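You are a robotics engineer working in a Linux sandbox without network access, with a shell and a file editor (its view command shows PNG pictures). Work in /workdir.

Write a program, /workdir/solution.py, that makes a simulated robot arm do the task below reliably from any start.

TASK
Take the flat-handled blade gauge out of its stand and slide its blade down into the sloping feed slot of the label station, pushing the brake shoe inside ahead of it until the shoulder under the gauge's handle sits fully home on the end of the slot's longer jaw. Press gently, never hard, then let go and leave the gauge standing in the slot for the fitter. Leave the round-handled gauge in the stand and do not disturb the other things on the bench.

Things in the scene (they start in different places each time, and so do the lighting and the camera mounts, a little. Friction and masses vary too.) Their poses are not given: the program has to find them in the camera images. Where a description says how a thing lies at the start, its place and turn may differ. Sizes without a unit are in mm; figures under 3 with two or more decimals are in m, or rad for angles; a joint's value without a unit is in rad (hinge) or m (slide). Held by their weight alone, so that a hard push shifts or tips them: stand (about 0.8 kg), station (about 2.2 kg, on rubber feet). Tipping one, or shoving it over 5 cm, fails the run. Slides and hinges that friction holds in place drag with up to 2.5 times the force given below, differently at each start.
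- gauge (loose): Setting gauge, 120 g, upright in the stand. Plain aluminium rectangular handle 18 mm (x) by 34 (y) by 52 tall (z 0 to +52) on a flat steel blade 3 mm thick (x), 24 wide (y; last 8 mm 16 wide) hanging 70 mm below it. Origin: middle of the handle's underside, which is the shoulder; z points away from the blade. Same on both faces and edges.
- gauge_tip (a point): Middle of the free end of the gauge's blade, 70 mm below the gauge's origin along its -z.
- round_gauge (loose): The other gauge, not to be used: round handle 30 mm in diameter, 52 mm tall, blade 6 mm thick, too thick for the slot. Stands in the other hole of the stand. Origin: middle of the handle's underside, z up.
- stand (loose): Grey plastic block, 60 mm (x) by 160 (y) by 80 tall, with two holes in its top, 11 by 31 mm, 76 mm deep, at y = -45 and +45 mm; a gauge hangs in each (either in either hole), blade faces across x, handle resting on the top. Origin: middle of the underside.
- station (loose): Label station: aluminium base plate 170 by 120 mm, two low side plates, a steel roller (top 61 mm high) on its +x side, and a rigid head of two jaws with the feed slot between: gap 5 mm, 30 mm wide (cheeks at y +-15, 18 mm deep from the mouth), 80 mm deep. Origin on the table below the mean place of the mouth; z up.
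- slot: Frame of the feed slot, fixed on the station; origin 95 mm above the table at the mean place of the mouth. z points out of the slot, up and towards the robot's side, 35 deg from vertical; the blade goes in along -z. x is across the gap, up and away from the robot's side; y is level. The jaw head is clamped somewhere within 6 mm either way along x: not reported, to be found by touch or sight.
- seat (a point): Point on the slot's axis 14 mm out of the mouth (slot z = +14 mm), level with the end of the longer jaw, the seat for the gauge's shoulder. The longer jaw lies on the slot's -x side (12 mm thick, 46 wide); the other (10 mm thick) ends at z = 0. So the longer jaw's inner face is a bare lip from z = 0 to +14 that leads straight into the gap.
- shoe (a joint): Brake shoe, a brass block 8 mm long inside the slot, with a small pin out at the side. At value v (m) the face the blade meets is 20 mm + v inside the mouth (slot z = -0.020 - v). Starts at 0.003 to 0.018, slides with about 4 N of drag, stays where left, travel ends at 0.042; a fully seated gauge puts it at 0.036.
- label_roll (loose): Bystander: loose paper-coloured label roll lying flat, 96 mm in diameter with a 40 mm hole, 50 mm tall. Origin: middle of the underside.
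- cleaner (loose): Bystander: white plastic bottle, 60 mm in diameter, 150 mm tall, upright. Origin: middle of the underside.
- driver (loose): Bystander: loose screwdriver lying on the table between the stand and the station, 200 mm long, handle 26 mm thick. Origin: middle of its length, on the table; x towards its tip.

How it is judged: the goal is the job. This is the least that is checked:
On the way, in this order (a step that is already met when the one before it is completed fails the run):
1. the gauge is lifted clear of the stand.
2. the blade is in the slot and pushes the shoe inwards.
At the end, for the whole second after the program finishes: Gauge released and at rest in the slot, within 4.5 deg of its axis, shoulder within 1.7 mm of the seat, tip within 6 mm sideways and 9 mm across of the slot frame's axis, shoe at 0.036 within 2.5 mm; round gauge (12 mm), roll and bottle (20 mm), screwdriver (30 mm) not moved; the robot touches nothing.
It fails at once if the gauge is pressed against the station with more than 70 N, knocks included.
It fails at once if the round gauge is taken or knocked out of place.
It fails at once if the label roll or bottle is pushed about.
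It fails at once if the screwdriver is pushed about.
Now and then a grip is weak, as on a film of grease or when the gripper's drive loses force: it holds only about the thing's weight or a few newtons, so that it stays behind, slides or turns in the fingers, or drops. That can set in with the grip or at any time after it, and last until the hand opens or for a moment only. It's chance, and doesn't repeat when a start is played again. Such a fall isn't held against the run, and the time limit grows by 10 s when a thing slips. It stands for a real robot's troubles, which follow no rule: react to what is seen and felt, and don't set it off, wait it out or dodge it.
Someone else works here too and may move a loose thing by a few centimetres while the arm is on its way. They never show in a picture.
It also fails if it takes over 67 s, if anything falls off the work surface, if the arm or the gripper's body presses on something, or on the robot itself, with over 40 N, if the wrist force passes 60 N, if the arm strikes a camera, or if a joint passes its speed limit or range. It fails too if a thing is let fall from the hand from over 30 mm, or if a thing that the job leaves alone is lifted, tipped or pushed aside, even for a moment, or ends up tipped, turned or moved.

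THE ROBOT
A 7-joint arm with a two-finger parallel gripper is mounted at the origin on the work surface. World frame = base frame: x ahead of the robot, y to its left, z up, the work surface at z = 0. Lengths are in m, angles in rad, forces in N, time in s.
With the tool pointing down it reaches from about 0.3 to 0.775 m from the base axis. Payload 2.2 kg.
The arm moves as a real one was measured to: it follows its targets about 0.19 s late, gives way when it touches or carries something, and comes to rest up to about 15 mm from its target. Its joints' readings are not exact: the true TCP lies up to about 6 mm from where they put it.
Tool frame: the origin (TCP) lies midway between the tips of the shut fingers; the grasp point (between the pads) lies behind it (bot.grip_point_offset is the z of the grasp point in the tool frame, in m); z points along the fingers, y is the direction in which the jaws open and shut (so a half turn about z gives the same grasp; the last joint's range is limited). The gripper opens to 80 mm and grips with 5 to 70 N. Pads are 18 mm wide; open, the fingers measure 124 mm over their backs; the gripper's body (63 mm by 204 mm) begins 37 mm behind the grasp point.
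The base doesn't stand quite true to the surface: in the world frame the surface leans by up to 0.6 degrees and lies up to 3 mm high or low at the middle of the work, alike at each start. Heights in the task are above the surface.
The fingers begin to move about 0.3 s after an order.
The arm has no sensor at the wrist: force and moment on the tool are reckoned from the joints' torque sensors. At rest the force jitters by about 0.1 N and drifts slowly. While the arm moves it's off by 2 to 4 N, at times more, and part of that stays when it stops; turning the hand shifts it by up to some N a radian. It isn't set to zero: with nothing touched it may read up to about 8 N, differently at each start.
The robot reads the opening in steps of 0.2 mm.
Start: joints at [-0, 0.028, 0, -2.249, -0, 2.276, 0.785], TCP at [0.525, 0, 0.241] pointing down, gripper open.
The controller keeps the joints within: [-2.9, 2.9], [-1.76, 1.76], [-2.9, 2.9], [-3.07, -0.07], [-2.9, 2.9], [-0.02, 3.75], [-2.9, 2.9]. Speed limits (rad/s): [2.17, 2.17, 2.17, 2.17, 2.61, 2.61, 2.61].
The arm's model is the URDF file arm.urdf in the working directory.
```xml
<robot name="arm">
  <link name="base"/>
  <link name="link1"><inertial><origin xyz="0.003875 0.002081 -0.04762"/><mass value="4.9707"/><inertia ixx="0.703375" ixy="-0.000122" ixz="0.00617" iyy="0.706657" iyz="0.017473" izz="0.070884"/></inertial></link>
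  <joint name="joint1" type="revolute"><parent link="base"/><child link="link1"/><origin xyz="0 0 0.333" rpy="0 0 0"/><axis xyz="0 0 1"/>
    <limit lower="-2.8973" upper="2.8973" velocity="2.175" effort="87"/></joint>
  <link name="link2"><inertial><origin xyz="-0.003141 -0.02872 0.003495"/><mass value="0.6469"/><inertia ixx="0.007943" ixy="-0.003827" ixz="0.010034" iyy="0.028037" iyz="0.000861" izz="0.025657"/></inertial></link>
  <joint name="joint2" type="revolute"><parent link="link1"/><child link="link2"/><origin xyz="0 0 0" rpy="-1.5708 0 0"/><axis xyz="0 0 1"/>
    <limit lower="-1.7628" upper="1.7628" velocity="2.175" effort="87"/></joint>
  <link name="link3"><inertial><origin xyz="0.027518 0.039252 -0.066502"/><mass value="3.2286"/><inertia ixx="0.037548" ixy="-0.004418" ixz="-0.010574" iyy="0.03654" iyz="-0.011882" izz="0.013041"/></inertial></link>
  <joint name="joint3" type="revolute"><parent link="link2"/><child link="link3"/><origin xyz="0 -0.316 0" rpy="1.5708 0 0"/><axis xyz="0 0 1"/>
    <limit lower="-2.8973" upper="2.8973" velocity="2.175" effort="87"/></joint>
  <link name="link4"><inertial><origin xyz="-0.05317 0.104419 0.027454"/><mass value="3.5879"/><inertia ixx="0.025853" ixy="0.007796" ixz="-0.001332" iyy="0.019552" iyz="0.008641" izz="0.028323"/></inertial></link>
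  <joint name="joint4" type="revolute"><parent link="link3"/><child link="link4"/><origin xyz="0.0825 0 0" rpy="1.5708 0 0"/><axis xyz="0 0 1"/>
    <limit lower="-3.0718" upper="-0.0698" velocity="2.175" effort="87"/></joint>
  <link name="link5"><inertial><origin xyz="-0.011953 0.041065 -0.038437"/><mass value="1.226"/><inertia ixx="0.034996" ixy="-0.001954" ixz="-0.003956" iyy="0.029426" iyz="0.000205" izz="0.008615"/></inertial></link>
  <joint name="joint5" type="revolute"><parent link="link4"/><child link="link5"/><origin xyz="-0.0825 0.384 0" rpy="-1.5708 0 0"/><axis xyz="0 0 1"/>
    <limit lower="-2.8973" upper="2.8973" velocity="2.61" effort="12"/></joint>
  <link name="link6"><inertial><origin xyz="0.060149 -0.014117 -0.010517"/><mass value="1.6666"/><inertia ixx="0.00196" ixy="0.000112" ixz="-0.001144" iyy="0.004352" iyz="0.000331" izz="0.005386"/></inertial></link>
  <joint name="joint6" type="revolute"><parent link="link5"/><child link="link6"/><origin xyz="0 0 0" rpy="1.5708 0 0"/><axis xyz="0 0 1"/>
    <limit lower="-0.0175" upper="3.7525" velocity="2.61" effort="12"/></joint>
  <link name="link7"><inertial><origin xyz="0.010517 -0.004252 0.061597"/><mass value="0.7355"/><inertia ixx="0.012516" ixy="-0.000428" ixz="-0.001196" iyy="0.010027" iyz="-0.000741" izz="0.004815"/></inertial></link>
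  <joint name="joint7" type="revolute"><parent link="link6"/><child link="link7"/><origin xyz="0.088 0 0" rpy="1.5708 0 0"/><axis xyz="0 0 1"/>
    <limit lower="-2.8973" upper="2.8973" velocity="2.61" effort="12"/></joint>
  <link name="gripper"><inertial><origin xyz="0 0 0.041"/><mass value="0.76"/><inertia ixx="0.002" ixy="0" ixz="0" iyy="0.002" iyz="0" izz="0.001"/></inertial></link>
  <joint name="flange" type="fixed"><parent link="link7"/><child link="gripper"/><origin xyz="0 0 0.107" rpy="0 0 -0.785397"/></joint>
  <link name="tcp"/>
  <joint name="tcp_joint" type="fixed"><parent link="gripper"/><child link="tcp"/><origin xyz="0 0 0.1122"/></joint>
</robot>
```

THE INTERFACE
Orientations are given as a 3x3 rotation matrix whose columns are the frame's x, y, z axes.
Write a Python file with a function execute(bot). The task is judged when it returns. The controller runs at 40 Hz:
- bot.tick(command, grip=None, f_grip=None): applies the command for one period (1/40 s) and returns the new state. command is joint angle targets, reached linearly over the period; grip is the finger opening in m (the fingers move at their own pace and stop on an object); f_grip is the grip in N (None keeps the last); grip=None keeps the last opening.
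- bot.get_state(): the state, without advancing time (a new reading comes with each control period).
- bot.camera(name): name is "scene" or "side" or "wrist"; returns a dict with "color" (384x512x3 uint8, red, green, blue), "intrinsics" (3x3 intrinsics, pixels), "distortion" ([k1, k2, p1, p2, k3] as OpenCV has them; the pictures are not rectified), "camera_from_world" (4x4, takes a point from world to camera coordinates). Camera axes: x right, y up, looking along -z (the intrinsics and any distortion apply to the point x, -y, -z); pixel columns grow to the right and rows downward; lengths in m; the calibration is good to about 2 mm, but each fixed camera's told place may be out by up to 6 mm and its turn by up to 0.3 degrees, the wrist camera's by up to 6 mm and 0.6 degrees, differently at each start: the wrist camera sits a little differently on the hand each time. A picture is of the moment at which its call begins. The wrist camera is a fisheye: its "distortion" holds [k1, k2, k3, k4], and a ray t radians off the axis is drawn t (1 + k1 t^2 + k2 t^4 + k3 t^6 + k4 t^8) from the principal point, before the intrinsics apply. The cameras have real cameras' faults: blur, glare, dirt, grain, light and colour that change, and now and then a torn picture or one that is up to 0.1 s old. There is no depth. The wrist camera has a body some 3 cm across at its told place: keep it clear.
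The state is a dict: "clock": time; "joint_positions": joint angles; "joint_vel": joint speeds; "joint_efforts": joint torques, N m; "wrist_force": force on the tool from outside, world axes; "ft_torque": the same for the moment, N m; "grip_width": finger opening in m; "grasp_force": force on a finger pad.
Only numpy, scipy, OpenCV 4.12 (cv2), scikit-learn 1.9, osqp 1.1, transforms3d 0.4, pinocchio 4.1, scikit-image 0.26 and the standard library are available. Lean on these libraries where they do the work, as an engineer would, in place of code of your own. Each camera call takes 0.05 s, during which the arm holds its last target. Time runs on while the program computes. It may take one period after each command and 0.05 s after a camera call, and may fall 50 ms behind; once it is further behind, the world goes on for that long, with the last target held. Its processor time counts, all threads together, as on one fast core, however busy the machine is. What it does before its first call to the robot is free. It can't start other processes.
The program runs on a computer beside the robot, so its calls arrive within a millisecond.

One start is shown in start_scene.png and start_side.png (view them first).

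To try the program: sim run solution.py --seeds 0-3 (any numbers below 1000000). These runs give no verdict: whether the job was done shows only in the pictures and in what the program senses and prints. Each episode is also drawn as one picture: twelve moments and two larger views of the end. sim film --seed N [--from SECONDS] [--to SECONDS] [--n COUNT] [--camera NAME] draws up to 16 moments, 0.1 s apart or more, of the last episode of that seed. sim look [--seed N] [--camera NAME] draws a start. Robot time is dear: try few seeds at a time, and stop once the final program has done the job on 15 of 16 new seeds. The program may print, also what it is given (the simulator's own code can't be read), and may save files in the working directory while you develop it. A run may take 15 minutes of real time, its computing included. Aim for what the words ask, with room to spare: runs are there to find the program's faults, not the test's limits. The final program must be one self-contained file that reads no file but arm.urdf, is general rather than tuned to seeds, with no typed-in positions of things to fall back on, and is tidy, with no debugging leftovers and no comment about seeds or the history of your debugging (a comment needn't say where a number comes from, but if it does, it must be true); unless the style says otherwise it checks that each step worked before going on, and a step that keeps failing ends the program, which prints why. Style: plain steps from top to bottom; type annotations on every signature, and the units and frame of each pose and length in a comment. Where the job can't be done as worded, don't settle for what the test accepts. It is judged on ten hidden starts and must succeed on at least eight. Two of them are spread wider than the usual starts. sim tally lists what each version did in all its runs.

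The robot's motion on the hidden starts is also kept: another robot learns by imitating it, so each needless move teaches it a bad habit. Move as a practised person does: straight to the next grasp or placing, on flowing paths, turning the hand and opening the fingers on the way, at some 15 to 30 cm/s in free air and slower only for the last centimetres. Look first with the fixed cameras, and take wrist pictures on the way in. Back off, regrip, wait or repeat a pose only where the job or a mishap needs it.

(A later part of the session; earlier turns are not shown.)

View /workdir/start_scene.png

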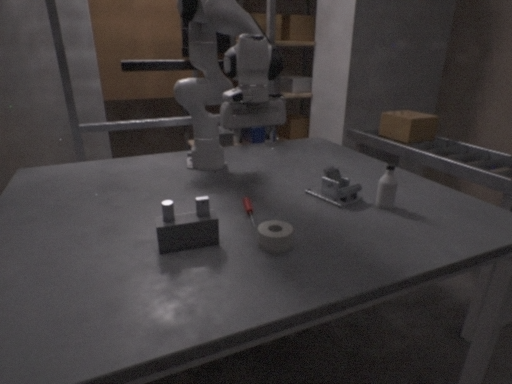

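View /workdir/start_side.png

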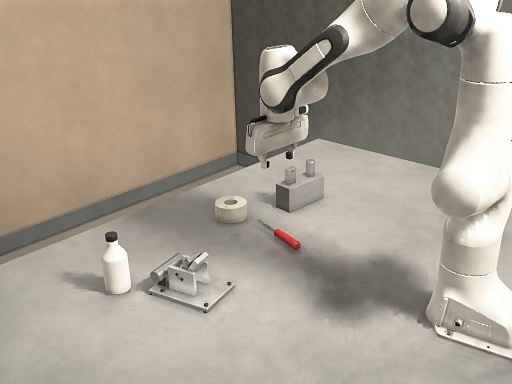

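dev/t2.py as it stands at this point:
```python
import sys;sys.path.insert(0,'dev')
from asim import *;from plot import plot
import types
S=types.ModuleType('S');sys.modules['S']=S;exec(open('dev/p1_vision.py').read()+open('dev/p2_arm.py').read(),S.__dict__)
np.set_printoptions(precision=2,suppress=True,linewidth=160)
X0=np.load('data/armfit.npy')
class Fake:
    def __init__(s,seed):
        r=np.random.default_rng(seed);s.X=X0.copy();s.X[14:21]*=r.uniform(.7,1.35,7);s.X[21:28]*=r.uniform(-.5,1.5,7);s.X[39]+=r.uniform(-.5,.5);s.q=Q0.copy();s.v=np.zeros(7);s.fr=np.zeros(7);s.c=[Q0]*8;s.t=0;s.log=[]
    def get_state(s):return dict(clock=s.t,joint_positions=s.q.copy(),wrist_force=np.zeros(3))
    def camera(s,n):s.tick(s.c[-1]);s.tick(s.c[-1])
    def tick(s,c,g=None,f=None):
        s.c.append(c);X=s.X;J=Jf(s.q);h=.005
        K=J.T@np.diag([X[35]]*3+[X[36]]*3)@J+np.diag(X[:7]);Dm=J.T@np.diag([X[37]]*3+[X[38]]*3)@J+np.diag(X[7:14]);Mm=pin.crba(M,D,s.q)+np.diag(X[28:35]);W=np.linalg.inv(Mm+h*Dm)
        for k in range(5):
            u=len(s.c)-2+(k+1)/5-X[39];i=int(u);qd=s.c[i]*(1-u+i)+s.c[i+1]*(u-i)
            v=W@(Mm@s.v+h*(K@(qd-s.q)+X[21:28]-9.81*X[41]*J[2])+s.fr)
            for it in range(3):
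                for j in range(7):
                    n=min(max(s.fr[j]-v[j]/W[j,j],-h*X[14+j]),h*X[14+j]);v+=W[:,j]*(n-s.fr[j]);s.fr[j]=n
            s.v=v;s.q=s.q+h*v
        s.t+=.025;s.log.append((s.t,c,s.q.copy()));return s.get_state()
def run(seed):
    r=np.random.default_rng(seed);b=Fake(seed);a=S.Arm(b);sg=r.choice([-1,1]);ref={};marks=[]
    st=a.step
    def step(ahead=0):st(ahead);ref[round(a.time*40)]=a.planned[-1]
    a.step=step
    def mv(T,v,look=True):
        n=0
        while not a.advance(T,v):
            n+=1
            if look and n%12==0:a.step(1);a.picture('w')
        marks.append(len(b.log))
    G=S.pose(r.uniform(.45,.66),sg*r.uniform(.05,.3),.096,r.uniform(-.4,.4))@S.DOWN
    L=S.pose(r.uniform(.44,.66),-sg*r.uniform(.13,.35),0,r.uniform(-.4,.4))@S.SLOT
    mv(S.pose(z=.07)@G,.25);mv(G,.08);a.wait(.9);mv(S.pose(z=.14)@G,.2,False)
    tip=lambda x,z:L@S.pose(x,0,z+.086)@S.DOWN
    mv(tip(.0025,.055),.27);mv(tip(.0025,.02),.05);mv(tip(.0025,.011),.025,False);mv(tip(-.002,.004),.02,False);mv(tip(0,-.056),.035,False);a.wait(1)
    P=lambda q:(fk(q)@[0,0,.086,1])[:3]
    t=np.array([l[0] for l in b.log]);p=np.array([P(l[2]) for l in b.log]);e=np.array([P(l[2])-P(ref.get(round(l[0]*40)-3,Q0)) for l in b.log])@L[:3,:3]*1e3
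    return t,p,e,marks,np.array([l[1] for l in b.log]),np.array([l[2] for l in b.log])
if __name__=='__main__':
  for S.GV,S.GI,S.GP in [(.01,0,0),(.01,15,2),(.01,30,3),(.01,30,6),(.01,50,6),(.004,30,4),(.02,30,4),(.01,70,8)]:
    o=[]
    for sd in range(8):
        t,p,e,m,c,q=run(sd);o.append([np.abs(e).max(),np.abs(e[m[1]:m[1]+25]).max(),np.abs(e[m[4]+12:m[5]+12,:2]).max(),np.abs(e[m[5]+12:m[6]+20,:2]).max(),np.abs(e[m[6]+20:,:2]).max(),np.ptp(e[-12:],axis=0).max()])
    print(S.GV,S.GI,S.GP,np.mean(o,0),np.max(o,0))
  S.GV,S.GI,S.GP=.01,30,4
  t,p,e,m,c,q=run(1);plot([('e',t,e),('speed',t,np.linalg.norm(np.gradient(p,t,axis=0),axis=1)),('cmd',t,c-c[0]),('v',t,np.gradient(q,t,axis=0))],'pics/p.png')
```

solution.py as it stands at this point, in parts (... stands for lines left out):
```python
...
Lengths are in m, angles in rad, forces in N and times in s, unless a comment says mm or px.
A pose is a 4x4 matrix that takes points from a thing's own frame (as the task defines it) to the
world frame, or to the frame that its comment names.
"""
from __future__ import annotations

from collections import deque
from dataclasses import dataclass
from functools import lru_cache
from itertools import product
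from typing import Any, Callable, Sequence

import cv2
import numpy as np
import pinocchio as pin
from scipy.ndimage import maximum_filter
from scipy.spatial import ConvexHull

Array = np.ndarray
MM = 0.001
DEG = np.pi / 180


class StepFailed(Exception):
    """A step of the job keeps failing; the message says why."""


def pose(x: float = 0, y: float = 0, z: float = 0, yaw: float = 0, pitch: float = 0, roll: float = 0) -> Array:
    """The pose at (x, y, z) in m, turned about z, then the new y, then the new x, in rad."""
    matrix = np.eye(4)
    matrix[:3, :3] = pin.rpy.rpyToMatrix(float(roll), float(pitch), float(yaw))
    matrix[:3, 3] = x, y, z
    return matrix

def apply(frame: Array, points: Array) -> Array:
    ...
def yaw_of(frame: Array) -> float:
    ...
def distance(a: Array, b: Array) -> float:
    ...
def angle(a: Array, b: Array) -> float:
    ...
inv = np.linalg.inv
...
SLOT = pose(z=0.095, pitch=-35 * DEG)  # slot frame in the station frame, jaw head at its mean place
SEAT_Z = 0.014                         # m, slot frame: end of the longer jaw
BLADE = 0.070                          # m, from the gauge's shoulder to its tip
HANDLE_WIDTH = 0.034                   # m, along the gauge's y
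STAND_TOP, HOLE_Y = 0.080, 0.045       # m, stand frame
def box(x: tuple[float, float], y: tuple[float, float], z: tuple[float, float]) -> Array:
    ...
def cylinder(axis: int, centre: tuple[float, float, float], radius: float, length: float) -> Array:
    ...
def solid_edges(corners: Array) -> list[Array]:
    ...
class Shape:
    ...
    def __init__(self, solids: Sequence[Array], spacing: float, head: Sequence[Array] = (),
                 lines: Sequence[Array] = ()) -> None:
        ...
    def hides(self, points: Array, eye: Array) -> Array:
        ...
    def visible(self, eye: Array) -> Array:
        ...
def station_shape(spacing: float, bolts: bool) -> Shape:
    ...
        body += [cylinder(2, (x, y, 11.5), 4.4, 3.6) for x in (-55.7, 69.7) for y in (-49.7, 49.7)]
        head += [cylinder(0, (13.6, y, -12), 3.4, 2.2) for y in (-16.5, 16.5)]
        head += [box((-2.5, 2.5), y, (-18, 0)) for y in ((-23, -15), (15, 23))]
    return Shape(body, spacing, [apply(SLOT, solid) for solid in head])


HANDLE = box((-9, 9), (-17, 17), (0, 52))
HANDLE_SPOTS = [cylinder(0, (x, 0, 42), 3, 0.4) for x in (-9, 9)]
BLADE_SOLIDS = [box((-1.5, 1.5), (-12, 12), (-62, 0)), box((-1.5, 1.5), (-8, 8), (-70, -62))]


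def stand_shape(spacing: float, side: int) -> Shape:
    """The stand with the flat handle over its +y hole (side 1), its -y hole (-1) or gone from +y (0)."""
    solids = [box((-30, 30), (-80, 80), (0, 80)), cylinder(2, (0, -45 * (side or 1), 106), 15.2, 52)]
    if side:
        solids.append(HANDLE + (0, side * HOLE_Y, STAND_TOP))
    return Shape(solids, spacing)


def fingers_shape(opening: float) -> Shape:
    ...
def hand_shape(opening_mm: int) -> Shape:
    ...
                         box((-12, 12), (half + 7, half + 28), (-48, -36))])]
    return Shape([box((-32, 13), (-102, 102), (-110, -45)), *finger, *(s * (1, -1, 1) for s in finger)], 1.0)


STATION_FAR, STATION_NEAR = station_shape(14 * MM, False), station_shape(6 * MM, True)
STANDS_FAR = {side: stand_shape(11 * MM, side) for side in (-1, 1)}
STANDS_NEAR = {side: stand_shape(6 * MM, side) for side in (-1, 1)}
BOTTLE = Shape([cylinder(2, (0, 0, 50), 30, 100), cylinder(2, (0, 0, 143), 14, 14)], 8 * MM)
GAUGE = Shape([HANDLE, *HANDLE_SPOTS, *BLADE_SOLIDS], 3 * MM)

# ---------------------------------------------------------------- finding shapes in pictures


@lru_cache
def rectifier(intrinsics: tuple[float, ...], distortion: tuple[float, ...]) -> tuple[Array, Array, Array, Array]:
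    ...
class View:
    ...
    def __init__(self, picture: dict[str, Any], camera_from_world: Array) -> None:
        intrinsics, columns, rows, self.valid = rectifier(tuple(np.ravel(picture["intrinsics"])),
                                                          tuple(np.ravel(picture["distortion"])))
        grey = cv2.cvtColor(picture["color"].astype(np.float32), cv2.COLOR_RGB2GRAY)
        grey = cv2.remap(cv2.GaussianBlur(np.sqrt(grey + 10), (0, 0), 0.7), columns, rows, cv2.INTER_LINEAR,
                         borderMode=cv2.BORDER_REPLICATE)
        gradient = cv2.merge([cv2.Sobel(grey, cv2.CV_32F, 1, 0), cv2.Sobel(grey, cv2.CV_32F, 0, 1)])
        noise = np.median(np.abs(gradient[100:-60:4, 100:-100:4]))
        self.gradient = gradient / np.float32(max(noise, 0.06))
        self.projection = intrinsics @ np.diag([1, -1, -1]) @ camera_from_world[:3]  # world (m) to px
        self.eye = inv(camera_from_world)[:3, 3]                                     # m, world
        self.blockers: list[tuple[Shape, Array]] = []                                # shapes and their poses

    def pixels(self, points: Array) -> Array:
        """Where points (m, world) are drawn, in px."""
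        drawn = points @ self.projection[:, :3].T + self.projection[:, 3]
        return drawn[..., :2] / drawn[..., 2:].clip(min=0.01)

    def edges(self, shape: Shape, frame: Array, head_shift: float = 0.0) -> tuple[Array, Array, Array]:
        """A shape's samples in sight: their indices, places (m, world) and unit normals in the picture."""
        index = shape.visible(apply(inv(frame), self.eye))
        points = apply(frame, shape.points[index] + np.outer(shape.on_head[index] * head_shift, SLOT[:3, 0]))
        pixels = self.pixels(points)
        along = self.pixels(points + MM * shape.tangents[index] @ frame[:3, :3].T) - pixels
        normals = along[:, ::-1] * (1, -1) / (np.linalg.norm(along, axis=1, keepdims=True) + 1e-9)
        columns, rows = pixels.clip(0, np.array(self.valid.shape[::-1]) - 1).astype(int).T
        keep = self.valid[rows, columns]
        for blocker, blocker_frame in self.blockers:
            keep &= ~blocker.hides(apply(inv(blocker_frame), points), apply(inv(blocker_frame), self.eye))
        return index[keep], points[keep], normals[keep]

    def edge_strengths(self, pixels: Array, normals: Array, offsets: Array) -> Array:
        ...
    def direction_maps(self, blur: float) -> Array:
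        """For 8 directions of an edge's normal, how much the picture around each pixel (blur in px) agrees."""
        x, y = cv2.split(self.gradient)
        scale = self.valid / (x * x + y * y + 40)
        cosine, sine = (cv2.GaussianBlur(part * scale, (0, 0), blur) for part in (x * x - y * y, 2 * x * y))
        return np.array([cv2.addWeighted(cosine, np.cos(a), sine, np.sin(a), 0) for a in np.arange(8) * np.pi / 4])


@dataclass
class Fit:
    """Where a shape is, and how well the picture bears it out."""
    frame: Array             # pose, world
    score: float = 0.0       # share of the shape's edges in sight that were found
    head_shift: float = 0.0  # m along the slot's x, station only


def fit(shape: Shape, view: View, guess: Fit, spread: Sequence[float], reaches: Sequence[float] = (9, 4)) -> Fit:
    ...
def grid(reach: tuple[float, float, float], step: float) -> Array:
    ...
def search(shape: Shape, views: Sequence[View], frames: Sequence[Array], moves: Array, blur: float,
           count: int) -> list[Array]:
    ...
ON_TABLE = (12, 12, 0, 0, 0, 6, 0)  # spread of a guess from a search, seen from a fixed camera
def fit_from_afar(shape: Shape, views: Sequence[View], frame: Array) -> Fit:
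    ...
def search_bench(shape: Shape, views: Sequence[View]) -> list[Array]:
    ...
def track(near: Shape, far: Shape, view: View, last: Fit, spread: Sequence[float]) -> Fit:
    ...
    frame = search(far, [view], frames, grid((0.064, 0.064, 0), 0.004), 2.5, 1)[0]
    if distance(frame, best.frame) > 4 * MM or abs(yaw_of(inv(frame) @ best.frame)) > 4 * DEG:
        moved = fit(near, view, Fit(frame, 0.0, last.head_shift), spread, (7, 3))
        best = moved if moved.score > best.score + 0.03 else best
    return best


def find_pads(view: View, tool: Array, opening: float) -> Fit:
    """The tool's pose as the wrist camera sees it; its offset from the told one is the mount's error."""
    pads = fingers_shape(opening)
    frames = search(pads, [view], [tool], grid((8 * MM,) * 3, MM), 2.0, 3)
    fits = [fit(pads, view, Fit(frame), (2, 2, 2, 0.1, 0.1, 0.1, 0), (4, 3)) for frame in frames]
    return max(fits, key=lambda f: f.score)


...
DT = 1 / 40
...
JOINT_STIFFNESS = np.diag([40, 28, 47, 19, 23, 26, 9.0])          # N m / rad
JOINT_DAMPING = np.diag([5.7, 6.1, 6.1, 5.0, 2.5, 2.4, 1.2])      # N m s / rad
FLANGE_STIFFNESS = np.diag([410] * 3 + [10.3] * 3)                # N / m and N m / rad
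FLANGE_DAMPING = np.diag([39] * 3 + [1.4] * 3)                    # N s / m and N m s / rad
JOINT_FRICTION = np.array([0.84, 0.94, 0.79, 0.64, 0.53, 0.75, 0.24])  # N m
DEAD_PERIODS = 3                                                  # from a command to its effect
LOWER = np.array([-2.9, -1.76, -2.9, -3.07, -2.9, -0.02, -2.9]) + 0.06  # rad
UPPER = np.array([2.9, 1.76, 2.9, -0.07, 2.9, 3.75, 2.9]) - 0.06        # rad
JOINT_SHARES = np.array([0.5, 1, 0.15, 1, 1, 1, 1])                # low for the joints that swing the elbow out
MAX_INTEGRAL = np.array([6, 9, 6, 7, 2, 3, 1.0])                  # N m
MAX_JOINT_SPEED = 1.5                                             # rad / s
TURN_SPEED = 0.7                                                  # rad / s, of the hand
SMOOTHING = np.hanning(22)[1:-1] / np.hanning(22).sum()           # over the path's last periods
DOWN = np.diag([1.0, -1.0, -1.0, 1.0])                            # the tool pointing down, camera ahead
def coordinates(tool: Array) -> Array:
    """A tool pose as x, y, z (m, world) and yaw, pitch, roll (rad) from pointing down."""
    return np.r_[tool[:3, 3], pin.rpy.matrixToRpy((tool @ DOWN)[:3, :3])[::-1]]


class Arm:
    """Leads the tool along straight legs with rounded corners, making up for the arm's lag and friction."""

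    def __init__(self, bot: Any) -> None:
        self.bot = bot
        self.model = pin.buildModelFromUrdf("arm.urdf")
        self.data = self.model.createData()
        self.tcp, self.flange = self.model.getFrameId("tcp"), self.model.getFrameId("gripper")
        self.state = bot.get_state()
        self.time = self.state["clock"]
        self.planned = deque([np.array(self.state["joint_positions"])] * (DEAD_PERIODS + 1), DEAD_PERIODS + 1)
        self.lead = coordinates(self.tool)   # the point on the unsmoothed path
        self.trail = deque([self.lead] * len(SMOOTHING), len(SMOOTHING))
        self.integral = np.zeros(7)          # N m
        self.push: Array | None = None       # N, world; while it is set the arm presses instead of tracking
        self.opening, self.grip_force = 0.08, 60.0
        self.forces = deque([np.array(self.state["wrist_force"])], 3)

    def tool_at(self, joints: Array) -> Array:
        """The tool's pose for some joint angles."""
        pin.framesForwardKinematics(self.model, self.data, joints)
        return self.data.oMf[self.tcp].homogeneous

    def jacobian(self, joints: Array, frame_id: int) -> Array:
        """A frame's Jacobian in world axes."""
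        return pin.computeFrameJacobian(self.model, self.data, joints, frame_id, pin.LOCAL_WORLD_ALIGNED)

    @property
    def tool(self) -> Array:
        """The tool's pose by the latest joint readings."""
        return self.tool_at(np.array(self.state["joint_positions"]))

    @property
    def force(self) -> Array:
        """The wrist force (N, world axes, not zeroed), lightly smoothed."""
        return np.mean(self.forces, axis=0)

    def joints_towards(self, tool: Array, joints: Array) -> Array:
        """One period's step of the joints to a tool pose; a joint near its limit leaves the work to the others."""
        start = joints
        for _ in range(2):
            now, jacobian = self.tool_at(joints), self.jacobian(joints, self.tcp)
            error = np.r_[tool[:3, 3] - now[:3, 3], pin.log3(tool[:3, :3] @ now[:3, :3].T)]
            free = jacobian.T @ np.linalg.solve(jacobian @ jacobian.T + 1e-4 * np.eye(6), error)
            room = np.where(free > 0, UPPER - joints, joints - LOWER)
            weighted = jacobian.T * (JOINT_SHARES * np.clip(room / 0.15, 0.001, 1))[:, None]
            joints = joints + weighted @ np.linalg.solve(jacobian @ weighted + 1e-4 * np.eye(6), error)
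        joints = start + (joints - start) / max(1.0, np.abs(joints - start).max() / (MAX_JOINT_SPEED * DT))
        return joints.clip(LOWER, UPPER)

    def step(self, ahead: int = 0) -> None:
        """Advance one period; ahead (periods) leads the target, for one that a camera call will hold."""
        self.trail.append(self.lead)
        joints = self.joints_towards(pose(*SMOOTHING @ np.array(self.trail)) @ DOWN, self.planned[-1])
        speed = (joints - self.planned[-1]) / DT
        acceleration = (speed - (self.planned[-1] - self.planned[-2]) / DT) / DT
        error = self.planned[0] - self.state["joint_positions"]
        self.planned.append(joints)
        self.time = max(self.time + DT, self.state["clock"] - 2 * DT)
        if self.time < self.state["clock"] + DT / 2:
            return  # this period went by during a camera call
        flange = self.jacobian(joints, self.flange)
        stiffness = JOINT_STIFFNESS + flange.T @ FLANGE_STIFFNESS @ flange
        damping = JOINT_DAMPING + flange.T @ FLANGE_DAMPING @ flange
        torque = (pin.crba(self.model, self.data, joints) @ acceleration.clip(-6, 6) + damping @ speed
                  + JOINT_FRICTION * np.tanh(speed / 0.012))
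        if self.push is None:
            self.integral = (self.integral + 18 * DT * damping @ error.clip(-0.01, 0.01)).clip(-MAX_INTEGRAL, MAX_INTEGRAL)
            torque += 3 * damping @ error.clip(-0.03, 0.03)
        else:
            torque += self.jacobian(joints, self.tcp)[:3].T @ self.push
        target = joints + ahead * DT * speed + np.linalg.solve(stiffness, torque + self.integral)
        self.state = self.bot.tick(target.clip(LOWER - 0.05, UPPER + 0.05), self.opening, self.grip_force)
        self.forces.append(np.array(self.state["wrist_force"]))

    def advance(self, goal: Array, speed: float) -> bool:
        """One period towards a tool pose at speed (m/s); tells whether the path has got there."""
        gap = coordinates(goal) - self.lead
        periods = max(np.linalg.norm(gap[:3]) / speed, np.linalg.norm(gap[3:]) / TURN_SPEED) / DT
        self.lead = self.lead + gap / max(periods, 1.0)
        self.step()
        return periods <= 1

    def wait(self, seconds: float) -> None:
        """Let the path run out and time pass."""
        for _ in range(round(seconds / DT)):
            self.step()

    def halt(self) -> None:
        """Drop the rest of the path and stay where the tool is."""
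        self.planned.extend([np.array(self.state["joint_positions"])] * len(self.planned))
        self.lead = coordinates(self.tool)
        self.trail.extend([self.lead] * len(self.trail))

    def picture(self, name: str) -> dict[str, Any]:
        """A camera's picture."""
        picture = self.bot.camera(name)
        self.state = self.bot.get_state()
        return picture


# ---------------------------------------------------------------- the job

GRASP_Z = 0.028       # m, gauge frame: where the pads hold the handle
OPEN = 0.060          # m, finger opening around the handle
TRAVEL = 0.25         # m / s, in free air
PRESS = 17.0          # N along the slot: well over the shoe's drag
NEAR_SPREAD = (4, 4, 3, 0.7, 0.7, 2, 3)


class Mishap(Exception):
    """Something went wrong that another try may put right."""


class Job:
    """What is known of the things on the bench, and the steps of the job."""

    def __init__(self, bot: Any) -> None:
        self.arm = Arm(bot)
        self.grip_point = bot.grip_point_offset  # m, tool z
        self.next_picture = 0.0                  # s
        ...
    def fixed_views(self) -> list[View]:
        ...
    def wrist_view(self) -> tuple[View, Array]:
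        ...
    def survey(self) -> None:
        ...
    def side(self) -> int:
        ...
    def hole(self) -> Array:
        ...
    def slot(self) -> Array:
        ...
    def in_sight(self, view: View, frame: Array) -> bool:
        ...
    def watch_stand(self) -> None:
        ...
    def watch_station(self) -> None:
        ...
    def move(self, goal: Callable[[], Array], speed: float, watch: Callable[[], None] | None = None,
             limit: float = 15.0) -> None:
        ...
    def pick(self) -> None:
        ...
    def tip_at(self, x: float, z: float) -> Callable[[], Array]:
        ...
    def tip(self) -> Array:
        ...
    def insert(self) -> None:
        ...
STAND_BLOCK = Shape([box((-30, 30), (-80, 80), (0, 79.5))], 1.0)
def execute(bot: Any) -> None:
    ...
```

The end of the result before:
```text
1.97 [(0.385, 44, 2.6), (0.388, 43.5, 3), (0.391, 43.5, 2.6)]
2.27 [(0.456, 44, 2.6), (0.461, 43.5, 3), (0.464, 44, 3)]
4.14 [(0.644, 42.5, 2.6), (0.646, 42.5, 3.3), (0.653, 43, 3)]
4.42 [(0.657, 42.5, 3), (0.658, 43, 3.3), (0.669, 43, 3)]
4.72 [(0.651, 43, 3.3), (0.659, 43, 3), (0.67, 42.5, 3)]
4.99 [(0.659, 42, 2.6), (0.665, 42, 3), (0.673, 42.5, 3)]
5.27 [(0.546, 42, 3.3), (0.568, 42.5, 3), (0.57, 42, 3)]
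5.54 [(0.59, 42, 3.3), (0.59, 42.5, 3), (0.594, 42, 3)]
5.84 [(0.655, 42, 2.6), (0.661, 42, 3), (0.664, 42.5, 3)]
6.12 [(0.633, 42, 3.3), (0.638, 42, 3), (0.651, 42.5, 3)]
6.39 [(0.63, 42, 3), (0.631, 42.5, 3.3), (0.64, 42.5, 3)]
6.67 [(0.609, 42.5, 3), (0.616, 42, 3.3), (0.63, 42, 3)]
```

```bash
cd /workdir; python3 - <<'E'
s=open('dev/p1_vision.py').read()
s=s.replace("(x, 0, 42), 3","(x, 0, 43), 3").replace('''class StepFailed(Exception):
    """A step of the job keeps failing; the message says why."""


''','')
s=s.replace('''    """The stand with the flat handle over its +y hole (side 1), its -y hole (-1) or gone from +y (0)."""
    solids = [box((-30, 30), (-80, 80), (0, 80)), cylinder(2, (0, -45 * (side or 1), 106), 15.2, 52)]
    if side:
        solids.append(HANDLE + (0, side * HOLE_Y, STAND_TOP))
    return Shape(solids, spacing)''','''    """The stand with the round gauge in it; the flat gauge belongs in its +y hole (side 1) or -y hole (-1)."""
    solids = [box((-30, 30), (-80, 80), (0, 80)), cylinder(2, (0, -45 * side, 106), 15.2, 52)]
    return Shape(solids + [HANDLE + (0, side * HOLE_Y, STAND_TOP)] * with_flat, spacing)''').replace("def stand_shape(spacing: float, side: int)","def stand_shape(spacing: float, side: int, with_flat: bool = True)")
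s=s.replace("BOTTLE = Shape","STANDS_EMPTIED = {side: stand_shape(6 * MM, side, with_flat=False) for side in (-1, 1)}\nBOTTLE = Shape")
s=s.replace('''        self.blockers: list[tuple[Shape, Array]] = []                                # shapes and their poses
''','''        self.blockers: list[tuple[Shape, Array]] = []                                # shapes and their poses
        self.maps: dict[float, Array] = {}
''')
a=s.index("        x, y = cv2.split(self.gradient)");b=s.index("\n\n@dataclass")
s=s[:a]+'''        if blur not in self.maps:
            x, y = cv2.split(self.gradient)
            scale = self.valid / (x * x + y * y + 40)
            cos, sin = (cv2.GaussianBlur(part * scale, (0, 0), blur) for part in (x * x - y * y, 2 * x * y))
            turns = np.arange(8) * np.pi / 4
            self.maps[blur] = np.array([cv2.addWeighted(cos, np.cos(a), sin, np.sin(a), 0) for a in turns])
        return self.maps[blur]
'''+s[b:]
s=s.replace("def find_pads(","def find_fingers(").replace("pads = fingers_shape","fingers = fingers_shape").replace("search(pads,","search(fingers,").replace("fit(pads,","fit(fingers,")
open('dev/p1_vision.py','w').write(s)
E
cat > dev/p3_job.py <<'E'


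# ---------------------------------------------------------------- the job

GRASP_Z = 0.028      # m, gauge frame: where the pads hold the handle
OPEN = 0.060         # m, finger opening around the handle
TRAVEL = 0.25        # m / s, in free air
CARRY_HEIGHT = 0.15  # m, world: the gauge's tip clears the stand, the round gauge and the station
PRESS = 17.0         # N along the slot: well over the shoe's drag
HOME_Z = SEAT_Z - BLADE  # m, slot frame: the tip of a seated gauge
TRIES = 7
TIME_LIMIT = 62.0    # s
SEEN = 0.27          # least score of a fit that is believed
UP = np.array([0.0, 0.0, 1.0])
NEAR_SPREAD = (4, 4, 3, 0.7, 0.7, 2, 3)  # of a standing thing, from one wrist picture to the next; see fit()

Goal = Callable[[], Array]   # gives a tool pose from what is known at the moment
Watch = Callable[[], None]   # takes a picture and updates what is known


class StepFailed(Exception):
    """The job cannot go on; the message says why."""


class Mishap(Exception):
    """Something went wrong that another try may put right."""


class Slipped(Mishap):
    """The gauge has moved in the fingers."""


class Lost(Mishap):
    """The gauge is neither in the fingers nor where it was taken to be."""


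def grasp_pose(grip_point: float, lean: float, height: float = GRASP_Z) -> Array:
    """The tool in the gauge frame: pads on the handle's edges at height (m), hand leaning (rad) to +x."""
    return pose(z=height, pitch=lean) @ pose(z=grip_point) @ DOWN


class Job:
    """What is known of the things on the bench, and the steps of the job."""

    def __init__(self, bot: Any) -> None:
        self.arm = Arm(bot)
        self.grip_point = bot.grip_point_offset  # m, tool z
        self.next_picture = 0.0                  # s
        self.force_zero = self.arm.force         # N, world axes
        self.told_mount = self.mount = np.eye(4)  # tool frame to wrist camera frame: as told, and as seen
        self.stand = self.station = self.bottle = Fit(np.eye(4))
        self.side_evidence = 0.0                 # above 0: the flat gauge belongs in the stand's +y hole
        self.place = "stand"                     # where the gauge rests: "stand", "slot" or "bench"
        self.gauge = np.eye(4)                   # its pose while it rests
        self.gauge_seen = -np.inf                # s, when a wrist picture last showed it
        self.held: Array | None = None           # its pose in the tool frame while it is held
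        self.held_at_first = np.eye(4)           # the same, as the fingers closed

    # ------------------------------------------------------------ what is known

    @property
    def clock(self) -> float:
        """The time (s) of the latest readings."""
        return self.arm.state["clock"]

    @property
    def side(self) -> int:
        """The side of the stand that the flat gauge belongs in."""
        return 1 if self.side_evidence > 0 else -1

    @property
    def hole(self) -> Array:
        """The gauge's pose when it hangs in the middle of its hole."""
        return self.stand.frame @ pose(0, self.side * HOLE_Y, STAND_TOP)

    @property
    def slot(self) -> Array:
        """The slot's pose, with the jaw head where it is seen to be."""
        return self.station.frame @ SLOT @ pose(self.station.head_shift)

    def tip_in(self, frame: Array) -> Array:
        """The gauge's tip (m) in a frame."""
        gauge = self.gauge if self.held is None else self.arm.tool @ self.held
        return apply(inv(frame) @ gauge, np.array([0, 0, -BLADE]))

    def blade_in_slot(self, depth: float) -> bool:
        """Whether the tip is between the jaws, at least depth (m) inside the mouth."""
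        x, y, z = self.tip_in(self.slot)
        return abs(x) < 5 * MM and abs(y) < 7 * MM and z < -depth

    # ------------------------------------------------------------ looking

    def fixed_views(self) -> list[View]:
        """Views from the fixed cameras, each the mean of two pictures against the grain."""
        views = []
        for name in ("scene", "side"):
            pictures = [self.arm.picture(name) for _ in range(2)]
            mean = dict(pictures[0], color=np.mean([p["color"] for p in pictures], axis=0))
            views.append(View(mean, mean["camera_from_world"]))
        return views

    def wrist_view(self) -> tuple[View, Array]:
        """A view from the wrist camera, and the tool's pose at that moment."""
        self.arm.step(ahead=1)
        picture = self.arm.picture("wrist")
        tool = inv(picture["camera_from_world"]) @ self.told_mount
        view = View(picture, self.mount @ inv(tool))
        view.blockers = [(hand_shape(2 * round(self.arm.state["grip_width"] / (2 * MM))), tool)]
        self.next_picture = self.clock + 0.2
        return view, tool

    def behind_fixtures(self, view: View) -> View:
        """The view with the stand and the station marked as hiding what is in or behind them."""
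        view = copy(view)
        view.blockers = view.blockers + [(STANDS_EMPTIED[self.side], self.stand.frame),
                                         (STATION_FAR, self.slot @ inv(SLOT))]
        return view

    def see_stand(self, view: View, shapes: dict[int, Shape]) -> None:
        """Update the stand's pose and the side that the flat gauge belongs in."""
        if view.shows(apply(self.stand.frame, STAND_TOP * UP)):
            stand = track(shapes[self.side], STANDS_FAR[self.side], view, self.stand, NEAR_SPREAD)
            if stand.score > SEEN:
                swapped = fit(shapes[-self.side], view, stand, NEAR_SPREAD, (3,))
                self.side_evidence += self.side * (stand.score - swapped.score)
                self.stand = stand

    def see_station(self, view: View) -> None:
        """Update the station's pose."""
        if view.shows(self.slot[:3, 3]):
            station = track(STATION_NEAR, STATION_FAR, view, self.station, NEAR_SPREAD)
            if station.score > SEEN:
                self.station = station

    def see_held_gauge(self, view: View, tool: Array) -> None:
        """Update the gauge's pose in the fingers, where it can slide and swing between the pads."""
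        view, last = self.behind_fixtures(view), tool @ self.held
        spread = (1, 0.4, 1, 0.2, 1, 0.2, 0)
        best = fit(GAUGE, view, Fit(last), spread, (6, 3))
        swings = np.arange(-36, 37, 3) if best.score < 0.4 else (-3, 0, 3)
        pivot = tool @ pose(z=self.grip_point)
        frames = [pivot @ pose(pitch=swing * DEG) @ inv(pivot) @ last for swing in swings]
        frame = search(GAUGE, [view], frames, grid((0.004, 0, 0.024), 0.002) @ last[:3, :3].T, 2.5, 1)[0]
        moved = fit(GAUGE, view, Fit(frame), spread, (6, 3))
        best = moved if moved.score > best.score + 0.08 else best
        if best.score > SEEN:
            self.held, self.gauge_seen = inv(tool) @ best.frame, self.clock
        if distance(self.held, self.held_at_first) > 5 * MM or angle(self.held, self.held_at_first) > 7 * DEG:
            raise Slipped("the gauge slipped in the fingers")

    def see_resting_gauge(self, view: View) -> None:
        """Update the pose of the gauge at the place where it rests."""
        if self.place == "stand":
            self.see_stand(view, STANDS_NEAR)
            self.gauge = self.hole
            found = fit(GAUGE, self.behind_fixtures(view), Fit(self.hole), (2, 2, 0.5, 0.3, 0.3, 3, 0), (9, 4))
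        else:
            view, depths = self.behind_fixtures(view), grid((0, 0, 0.024), 0.002) @ self.slot[:3, :3].T
            frame = search(GAUGE, [view], [self.slot @ pose(z=SEAT_Z + 0.02)], depths, 2.5, 1)[0]
            found = fit(GAUGE, view, Fit(frame), (1, 2, 2, 1.5, 2, 1, 0), (9, 4))
        if found.score > SEEN:
            self.gauge, self.gauge_seen = found.frame, self.clock

    def watch_resting_gauge(self) -> None:
        """On the way to the gauge."""
        self.see_resting_gauge(self.wrist_view()[0])

    def watch_held_gauge(self) -> None:
        """While the gauge is lifted or pushed."""
        self.see_held_gauge(*self.wrist_view())

    def watch_gauge_and_station(self) -> None:
        """On the way to the slot."""
        view, tool = self.wrist_view()
        self.see_held_gauge(view, tool)
        view.blockers.append((GAUGE, tool @ self.held))
        self.see_station(view)

    def watch_gauge_and_stand(self) -> None:
        """On the way back to the stand."""
        view, tool = self.wrist_view()
        with suppress(Slipped):
            self.see_held_gauge(view, tool)
        view.blockers.append((GAUGE, tool @ self.held))
        self.see_stand(view, STANDS_EMPTIED)

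    # ------------------------------------------------------------ moving

    def check(self, force_limit: float) -> None:
        """Raise if time is up, the gauge has left the fingers, or the force passes force_limit (N)."""
        if self.clock > TIME_LIMIT:
            raise StepFailed("time is up")
        if self.held is not None and self.arm.state["grip_width"] < 0.014:
            raise Lost("the gauge left the fingers")
        if np.linalg.norm(self.arm.force - self.force_zero) > force_limit:
            raise Mishap("the way is blocked")

    def move(self, goal: Goal, speed: float, watch: Watch | None = None, force_limit: float = 16.0,
             on_line: Array | None = None) -> None:
        """Lead the tool to a goal at speed (m/s), taking pictures on the way.

        on_line is the direction (world) of a close approach, which ends if the goal jumps off that line.
        """
        while not self.arm.advance(goal(), speed):
            self.check(force_limit)
            if watch and self.clock >= self.next_picture:
                before = goal()[:3, 3]
                watch()
                if on_line is not None and np.linalg.norm(np.cross(goal()[:3, 3] - before, on_line)) > 7 * MM:
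                    raise Mishap("the thing ahead was moved")

    def shift(self, offset: Array, speed: float, watch: Watch | None = None, force_limit: float = 16.0) -> None:
        """Lead the tool on by an offset (m, world)."""
        goal = pose(*offset) @ pose(*self.arm.lead) @ DOWN
        self.move(lambda: goal, speed, watch, force_limit)

    def line_up(self, end: Goal, out: Array, clear: float, hover: float, watch: Watch) -> None:
        """Bring the tool onto the line that leaves end along out (world), hover (m) short of it.

        From close by it keeps its height, unless it must first back out to the height clear (m).
        """
        gap = self.arm.lead[:3] - end()[:3, 3]
        height, aside, speed = gap @ out, np.linalg.norm(np.cross(gap, out)), TRAVEL
        if aside < 0.07 and height < hover:
            if height < clear and aside > 6 * MM:
                self.shift((clear - height) * out, 0.1, force_limit=30)
                height = clear
            hover, speed = height, 0.1
        self.move(lambda: pose(*hover * out) @ end(), speed, watch)

    def set_fingers(self, opening: float) -> None:
        """Order an opening (m) and wait until the fingers grip or stand well clear of the handle."""
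        self.arm.opening = opening
        for _ in range(round(1.5 / DT)):
            self.arm.step()
            width, squeeze = self.arm.state["grip_width"], self.arm.state["grasp_force"]
            if width > opening - 0.012 if opening else squeeze > 0.5 * self.arm.grip_force:
                return

    def let_go(self, place: str) -> None:
        """Open the fingers and leave the gauge at a place."""
        self.place, self.gauge, self.held = place, self.arm.tool @ self.held, None
        self.set_fingers(OPEN)

    # ------------------------------------------------------------ the steps

    def survey(self) -> None:
        """Before moving: find the wrist camera's true mount, the stand, the station and the bottle."""
        for _ in range(3):
            picture, tool = self.arm.picture("wrist"), self.arm.tool
            fingers = find_fingers(View(picture, picture["camera_from_world"]), tool, self.arm.state["grip_width"])
            self.told_mount, self.mount = (picture["camera_from_world"] @ frame for frame in (tool, fingers.frame))
            views = self.fixed_views()
            stands = [{side: fit_from_afar(STANDS_FAR[side], views, frame) for side in (-1, 1)}
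                      for frame in search_bench(STANDS_FAR[1], views)[:3]]
            stand = max(stands, key=lambda fits: fits[1].score + fits[-1].score)
            self.side_evidence = stand[1].score - stand[-1].score
            self.stand = stand[self.side]
            self.gauge = self.hole
            stations = [fit_from_afar(STATION_FAR, views, frame) for frame in search_bench(STATION_FAR, views)]
            self.station = max(stations, key=lambda f: f.score * (distance(f.frame, self.stand.frame) > 0.1))
            bottles = search(BOTTLE, views, [pose(0.55)], grid((0.3, 0.55, 0), 0.01), 1.5, 4)
            self.bottle = max((fit_from_afar(BOTTLE, views, frame) for frame in bottles), key=lambda f: f.score)
            if fingers.score > 0.35 and self.stand.score > SEEN and self.station.score > 0.18:
                return
        raise StepFailed("the cameras do not show the fingers, the stand and the station clearly")

    def choose_grasp(self) -> Array:
        """The tool's pose in the gauge frame. Leaning spares the wrist at the slot, but costs reach and height."""
        x, y, _ = apply(inv(self.gauge), self.bottle.frame[:3, 3])
        if self.place == "stand" and -0.06 < x < 0.085 and abs(y) < 0.14:
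            return grasp_pose(self.grip_point, 0.0, 0.041)  # the gripper's body stays above the bottle
        lean = np.interp(np.linalg.norm(self.hole[:2, 3]), (0.68, 0.78), (18, 0)) * DEG
        return grasp_pose(self.grip_point, 18 * DEG if self.place == "slot" else lean)

    def take_gauge(self) -> None:
        """Come down over the handle, wherever the gauge rests, and grip it."""
        grasp, out = self.choose_grasp(), self.gauge[:3, 2]
        self.arm.opening = OPEN
        self.line_up(lambda: self.gauge @ grasp, out, 0.045, 0.075, self.watch_resting_gauge)
        self.move(lambda: self.gauge @ grasp, 0.08, self.watch_resting_gauge, on_line=out)
        self.move_checked_end(grasp, out)
        self.set_fingers(0.0)
        if abs(self.arm.state["grip_width"] - HANDLE_WIDTH) > 2 * MM:
            raise Lost("the fingers did not close on the flat handle")
        x, _, z = (inv(self.arm.tool) @ self.gauge)[:3, 3]
        swing = pin.rpy.matrixToRpy((DOWN @ inv(self.arm.tool) @ self.gauge)[:3, :3])[1]
        self.held = self.held_at_first = pose(x, 0, z) @ DOWN @ pose(pitch=swing)  # the pads centre and square it

    def move_checked_end(self, grasp: Array, out: Array) -> None:
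        before = self.gauge
        self.watch_resting_gauge()
        if self.clock - self.gauge_seen > 1.0:
            raise Lost("the gauge is not to be seen where it should rest")
        if distance(before, self.gauge) > 7 * MM:
            raise Mishap("the thing ahead was moved")

    def lift_gauge(self) -> None:
        """Draw the gauge straight up to carrying height."""
        rise = CARRY_HEIGHT - self.tip_in(np.eye(4))[2]
        self.next_picture = self.clock + 0.4
        self.shift(rise * UP, 0.2, self.watch_held_gauge)

    def tip_to(self, x: float, z: float) -> Goal:
        """The goal that lays the blade along the slot with its tip at x, z (m, slot frame)."""
        return lambda: self.slot @ pose(x, 0, z + BLADE) @ inv(self.held)

    def enter_slot(self) -> None:
        """Pass the end of the longer jaw with room to spare, lay the tip on its lip and slide into the gap."""
        watch = self.watch_gauge_and_station
        self.line_up(self.tip_to(0.0025, 0), self.slot[:3, 2], 0.03, 0.055, watch)
        self.move(self.tip_to(0.0025, 0.022), 0.05, watch, on_line=self.slot[:3, 2])
        if self.station_unseen():
            raise Mishap("the wrist camera does not show the station")
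        self.force_zero = self.arm.force
        for x, z, speed in ((0.0025, 0.012, 0.03), (-0.002, 0.004, 0.022), (-0.001, -0.014, 0.03)):
            self.move(self.tip_to(x, z), speed, watch, force_limit=9, on_line=self.slot[:3, 2])

    def station_unseen(self) -> bool:
        return False

    def push_home(self) -> None:
        """Push the shoe ahead of the blade until the shoulder bears on the seat."""
        arm, axis, unloaded = self.arm, self.slot[:3, 2], self.arm.integral
        try:
            self.move(self.tip_to(0, HOME_Z + 0.004), 0.04, self.watch_held_gauge, force_limit=22)
            depths: deque[float] = deque([np.inf], 6)
            while (arm.force - self.force_zero) @ axis < PRESS or depths[0] - depths[-1] > 0.3 * MM:
                arm.advance(self.tip_to(0, HOME_Z - 0.012)(), 0.012)
                self.check(force_limit=30)
                depths.append(self.tip_in(self.slot)[2])
                if depths[-1] < HOME_Z - 0.005:
                    self.watch_gauge_and_station()
                    if self.tip_in(self.slot)[2] < HOME_Z - 0.005:
                        raise Mishap("the shoulder did not meet the seat")
        finally:
            arm.halt()
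            arm.integral = unloaded
        self.watch_gauge_and_station()
        print("seated", self.tip_in(self.slot) * 1000)
        if not self.blade_in_slot(-HOME_Z - 0.003):
            raise Mishap("the gauge stopped short of the seat")

    def leave_gauge(self) -> None:
        """Let go, draw back, and see on the way that the gauge has stayed home."""
        self.let_go("slot")
        self.shift(0.08 * self.slot[:3, 2], 0.15)
        view, _ = self.wrist_view()
        self.see_station(view)
        self.see_resting_gauge(view)
        self.arm.wait(0.4)
        print("left", self.tip_in(self.slot) * 1000, self.clock - self.gauge_seen)

    def put_back(self) -> None:
        """Hang a gauge that is badly held in its hole again, to grip it afresh."""
        watch = self.watch_gauge_and_stand
        x, y, z = self.tip_in(self.hole)
        if np.hypot(x, y) > 0.01 or z > -0.005:
            if np.linalg.norm(self.tip_in(self.slot)) < 0.035:
                self.shift(0.035 * self.slot[:3, 2], 0.1, watch)
            if np.hypot(x, y) > 0.03:
                self.shift(max(0, CARRY_HEIGHT - self.tip_in(np.eye(4))[2]) * UP, 0.15, watch)
                self.move(lambda: self.hole @ pose(z=CARRY_HEIGHT - STAND_TOP + BLADE) @ inv(self.held), 0.2, watch)
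            self.move(lambda: self.hole @ pose(z=BLADE + 0.015) @ inv(self.held), 0.1, watch)
            self.move(lambda: self.hole @ pose(z=BLADE - 0.015) @ inv(self.held), 0.04, watch, force_limit=12)
        self.move(lambda: self.hole @ pose(z=0.003) @ inv(self.held), 0.08, watch)
        self.arm.wait(0.1)
        self.let_go("stand")

    def find_gauge(self) -> None:
        """Open the fingers and find where the gauge has come to rest."""
        self.held = None
        self.set_fingers(OPEN)
        view, _ = self.wrist_view()
        for self.place in ("stand", "slot"):
            self.see_resting_gauge(view)
            if self.gauge_seen == self.clock:
                return
        raise StepFailed("the gauge cannot be found")

    def recover(self, mishap: Mishap) -> None:
        """Get back to where the steps can be taken up again."""
        if isinstance(mishap, Lost):
            self.find_gauge()
        elif self.held is not None and isinstance(mishap, Slipped):
            if self.blade_in_slot(0.018):
                self.let_go("slot")
            else:
                self.put_back()
        elif self.held is not None:
            x, y, z = self.tip_in(self.slot)
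            if np.hypot(x, y) < 0.07 and z < 0.03:
                self.shift((0.03 - z) * self.slot[:3, 2], 0.08, force_limit=35)


def execute(bot: Any) -> None:
    """Do the job; after a mishap, take the steps up again from where the gauge then is."""
    job = Job(bot)
    mishap: Mishap | None = None
    try:
        job.survey()
        for _ in range(TRIES):
            try:
                if mishap:
                    job.recover(mishap)
                if job.held is None:
                    job.take_gauge()
                    if job.place != "slot":
                        job.lift_gauge()
                if not job.blade_in_slot(0.018):
                    job.enter_slot()
                job.push_home()
                job.leave_gauge()
                print("The gauge is seated in the slot.")
                return
            except Mishap as caught:
                job.arm.halt()
                print(f"Mishap: {caught}.")
                mishap = caught
        raise StepFailed(f"{TRIES} tries failed, the last because {mishap}")
    except StepFailed as failure:
        job.arm.halt()
        job.arm.wait(0.3)
        print(f"Stopped: {failure}.")
E
python3 - <<'E'
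s=open('dev/p1_vision.py').read()
s=s.replace("from dataclasses","from contextlib import suppress\nfrom copy import copy\nfrom dataclasses")
s=s.replace('''    def edges(self, shape''','''    def shows(self, point: Array) -> bool:
        """Whether a point (m, world) lies well inside the picture."""
        height, width = self.valid.shape
        return bool(np.all(np.abs(self.pixels(point) / (width, height) - 0.5) < 0.36))

    def edges(self, shape''')
open('dev/p1_vision.py','w').write(s)
E
cat dev/p1_vision.py dev/p2_arm.py dev/p3_job.py > solution.py; sim run dev/wrap.py --seeds 0-3
```

```text
seed 0: ran (12.4 s, 0.92 s of it while the program computed)
  peaks (forces smoothed over 0.04 s; joint_speed as a share of its limit): {'wrist_N': 16.37, 'joint_speed': 0.76}
  printed:
    [9.6] seated [ -0.21774478   2.9876905  -56.54884975]
    [11.1] left [  4.1140149   -0.09942898 -58.53086834] 0.34999999999999964
    [11.1] The gauge is seated in the slot.
    log 6a3c
seed 1: ran (13.46 s, 1.03 s of it while the program computed)
  peaks (forces smoothed over 0.04 s; joint_speed as a share of its limit): {'wrist_N': 16.67, 'joint_speed': 0.62}
  printed:
    [10.6] seated [ -1.35554922  -1.40462095 -56.29219332]
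    [12.2] left [ -4.54058504  -0.93325441 -58.39691242] 0.3500000000000014
    [12.2] The gauge is seated in the slot.
    log c4e3
seed 2: ran (14.26 s, 0.31 s of it while the program computed)
  peaks (forces smoothed over 0.04 s; joint_speed as a share of its limit): {'wrist_N': 19.1, 'joint_speed': 0.31}; upsets: ['station was moved 19 mm at 6.9 s']
  printed:
    [6.9] Mishap: the thing ahead was moved.
    [11.5] seated [ -0.94667286   1.38173287 -56.63658115]
    [13.0] left [  2.03659158   0.48406423 -59.689914  ] 0.34999999999999964
    [13.0] The gauge is seated in the slot.
    log 93ca
seed 3: ran (13.28 s, 0.36 s of it while the program computed)
  peaks (forces smoothed over 0.04 s; joint_speed as a share of its limit): {'wrist_N': 19.11, 'joint_speed': 0.42}; upsets: ['station was moved 25 mm at 5.3 s']
  printed:
    [10.5] seated [ 3.50165255e-02 -7.88560578e-01 -5.60647706e+01]
    [12.0] left [ -4.05266676  -1.80524733 -58.30450932] 0.34999999999999964
    [12.0] The gauge is seated in the slot.
    log 114e
seed 0 drawn, picture: /workdir/pics/film_23_0.png
seed 1 drawn, picture: /workdir/pics/film_23_1.png
seed 2 drawn, picture: /workdir/pics/film_23_2.png
seed 3 drawn, picture: /workdir/pics/film_23_3.png
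4 run
```

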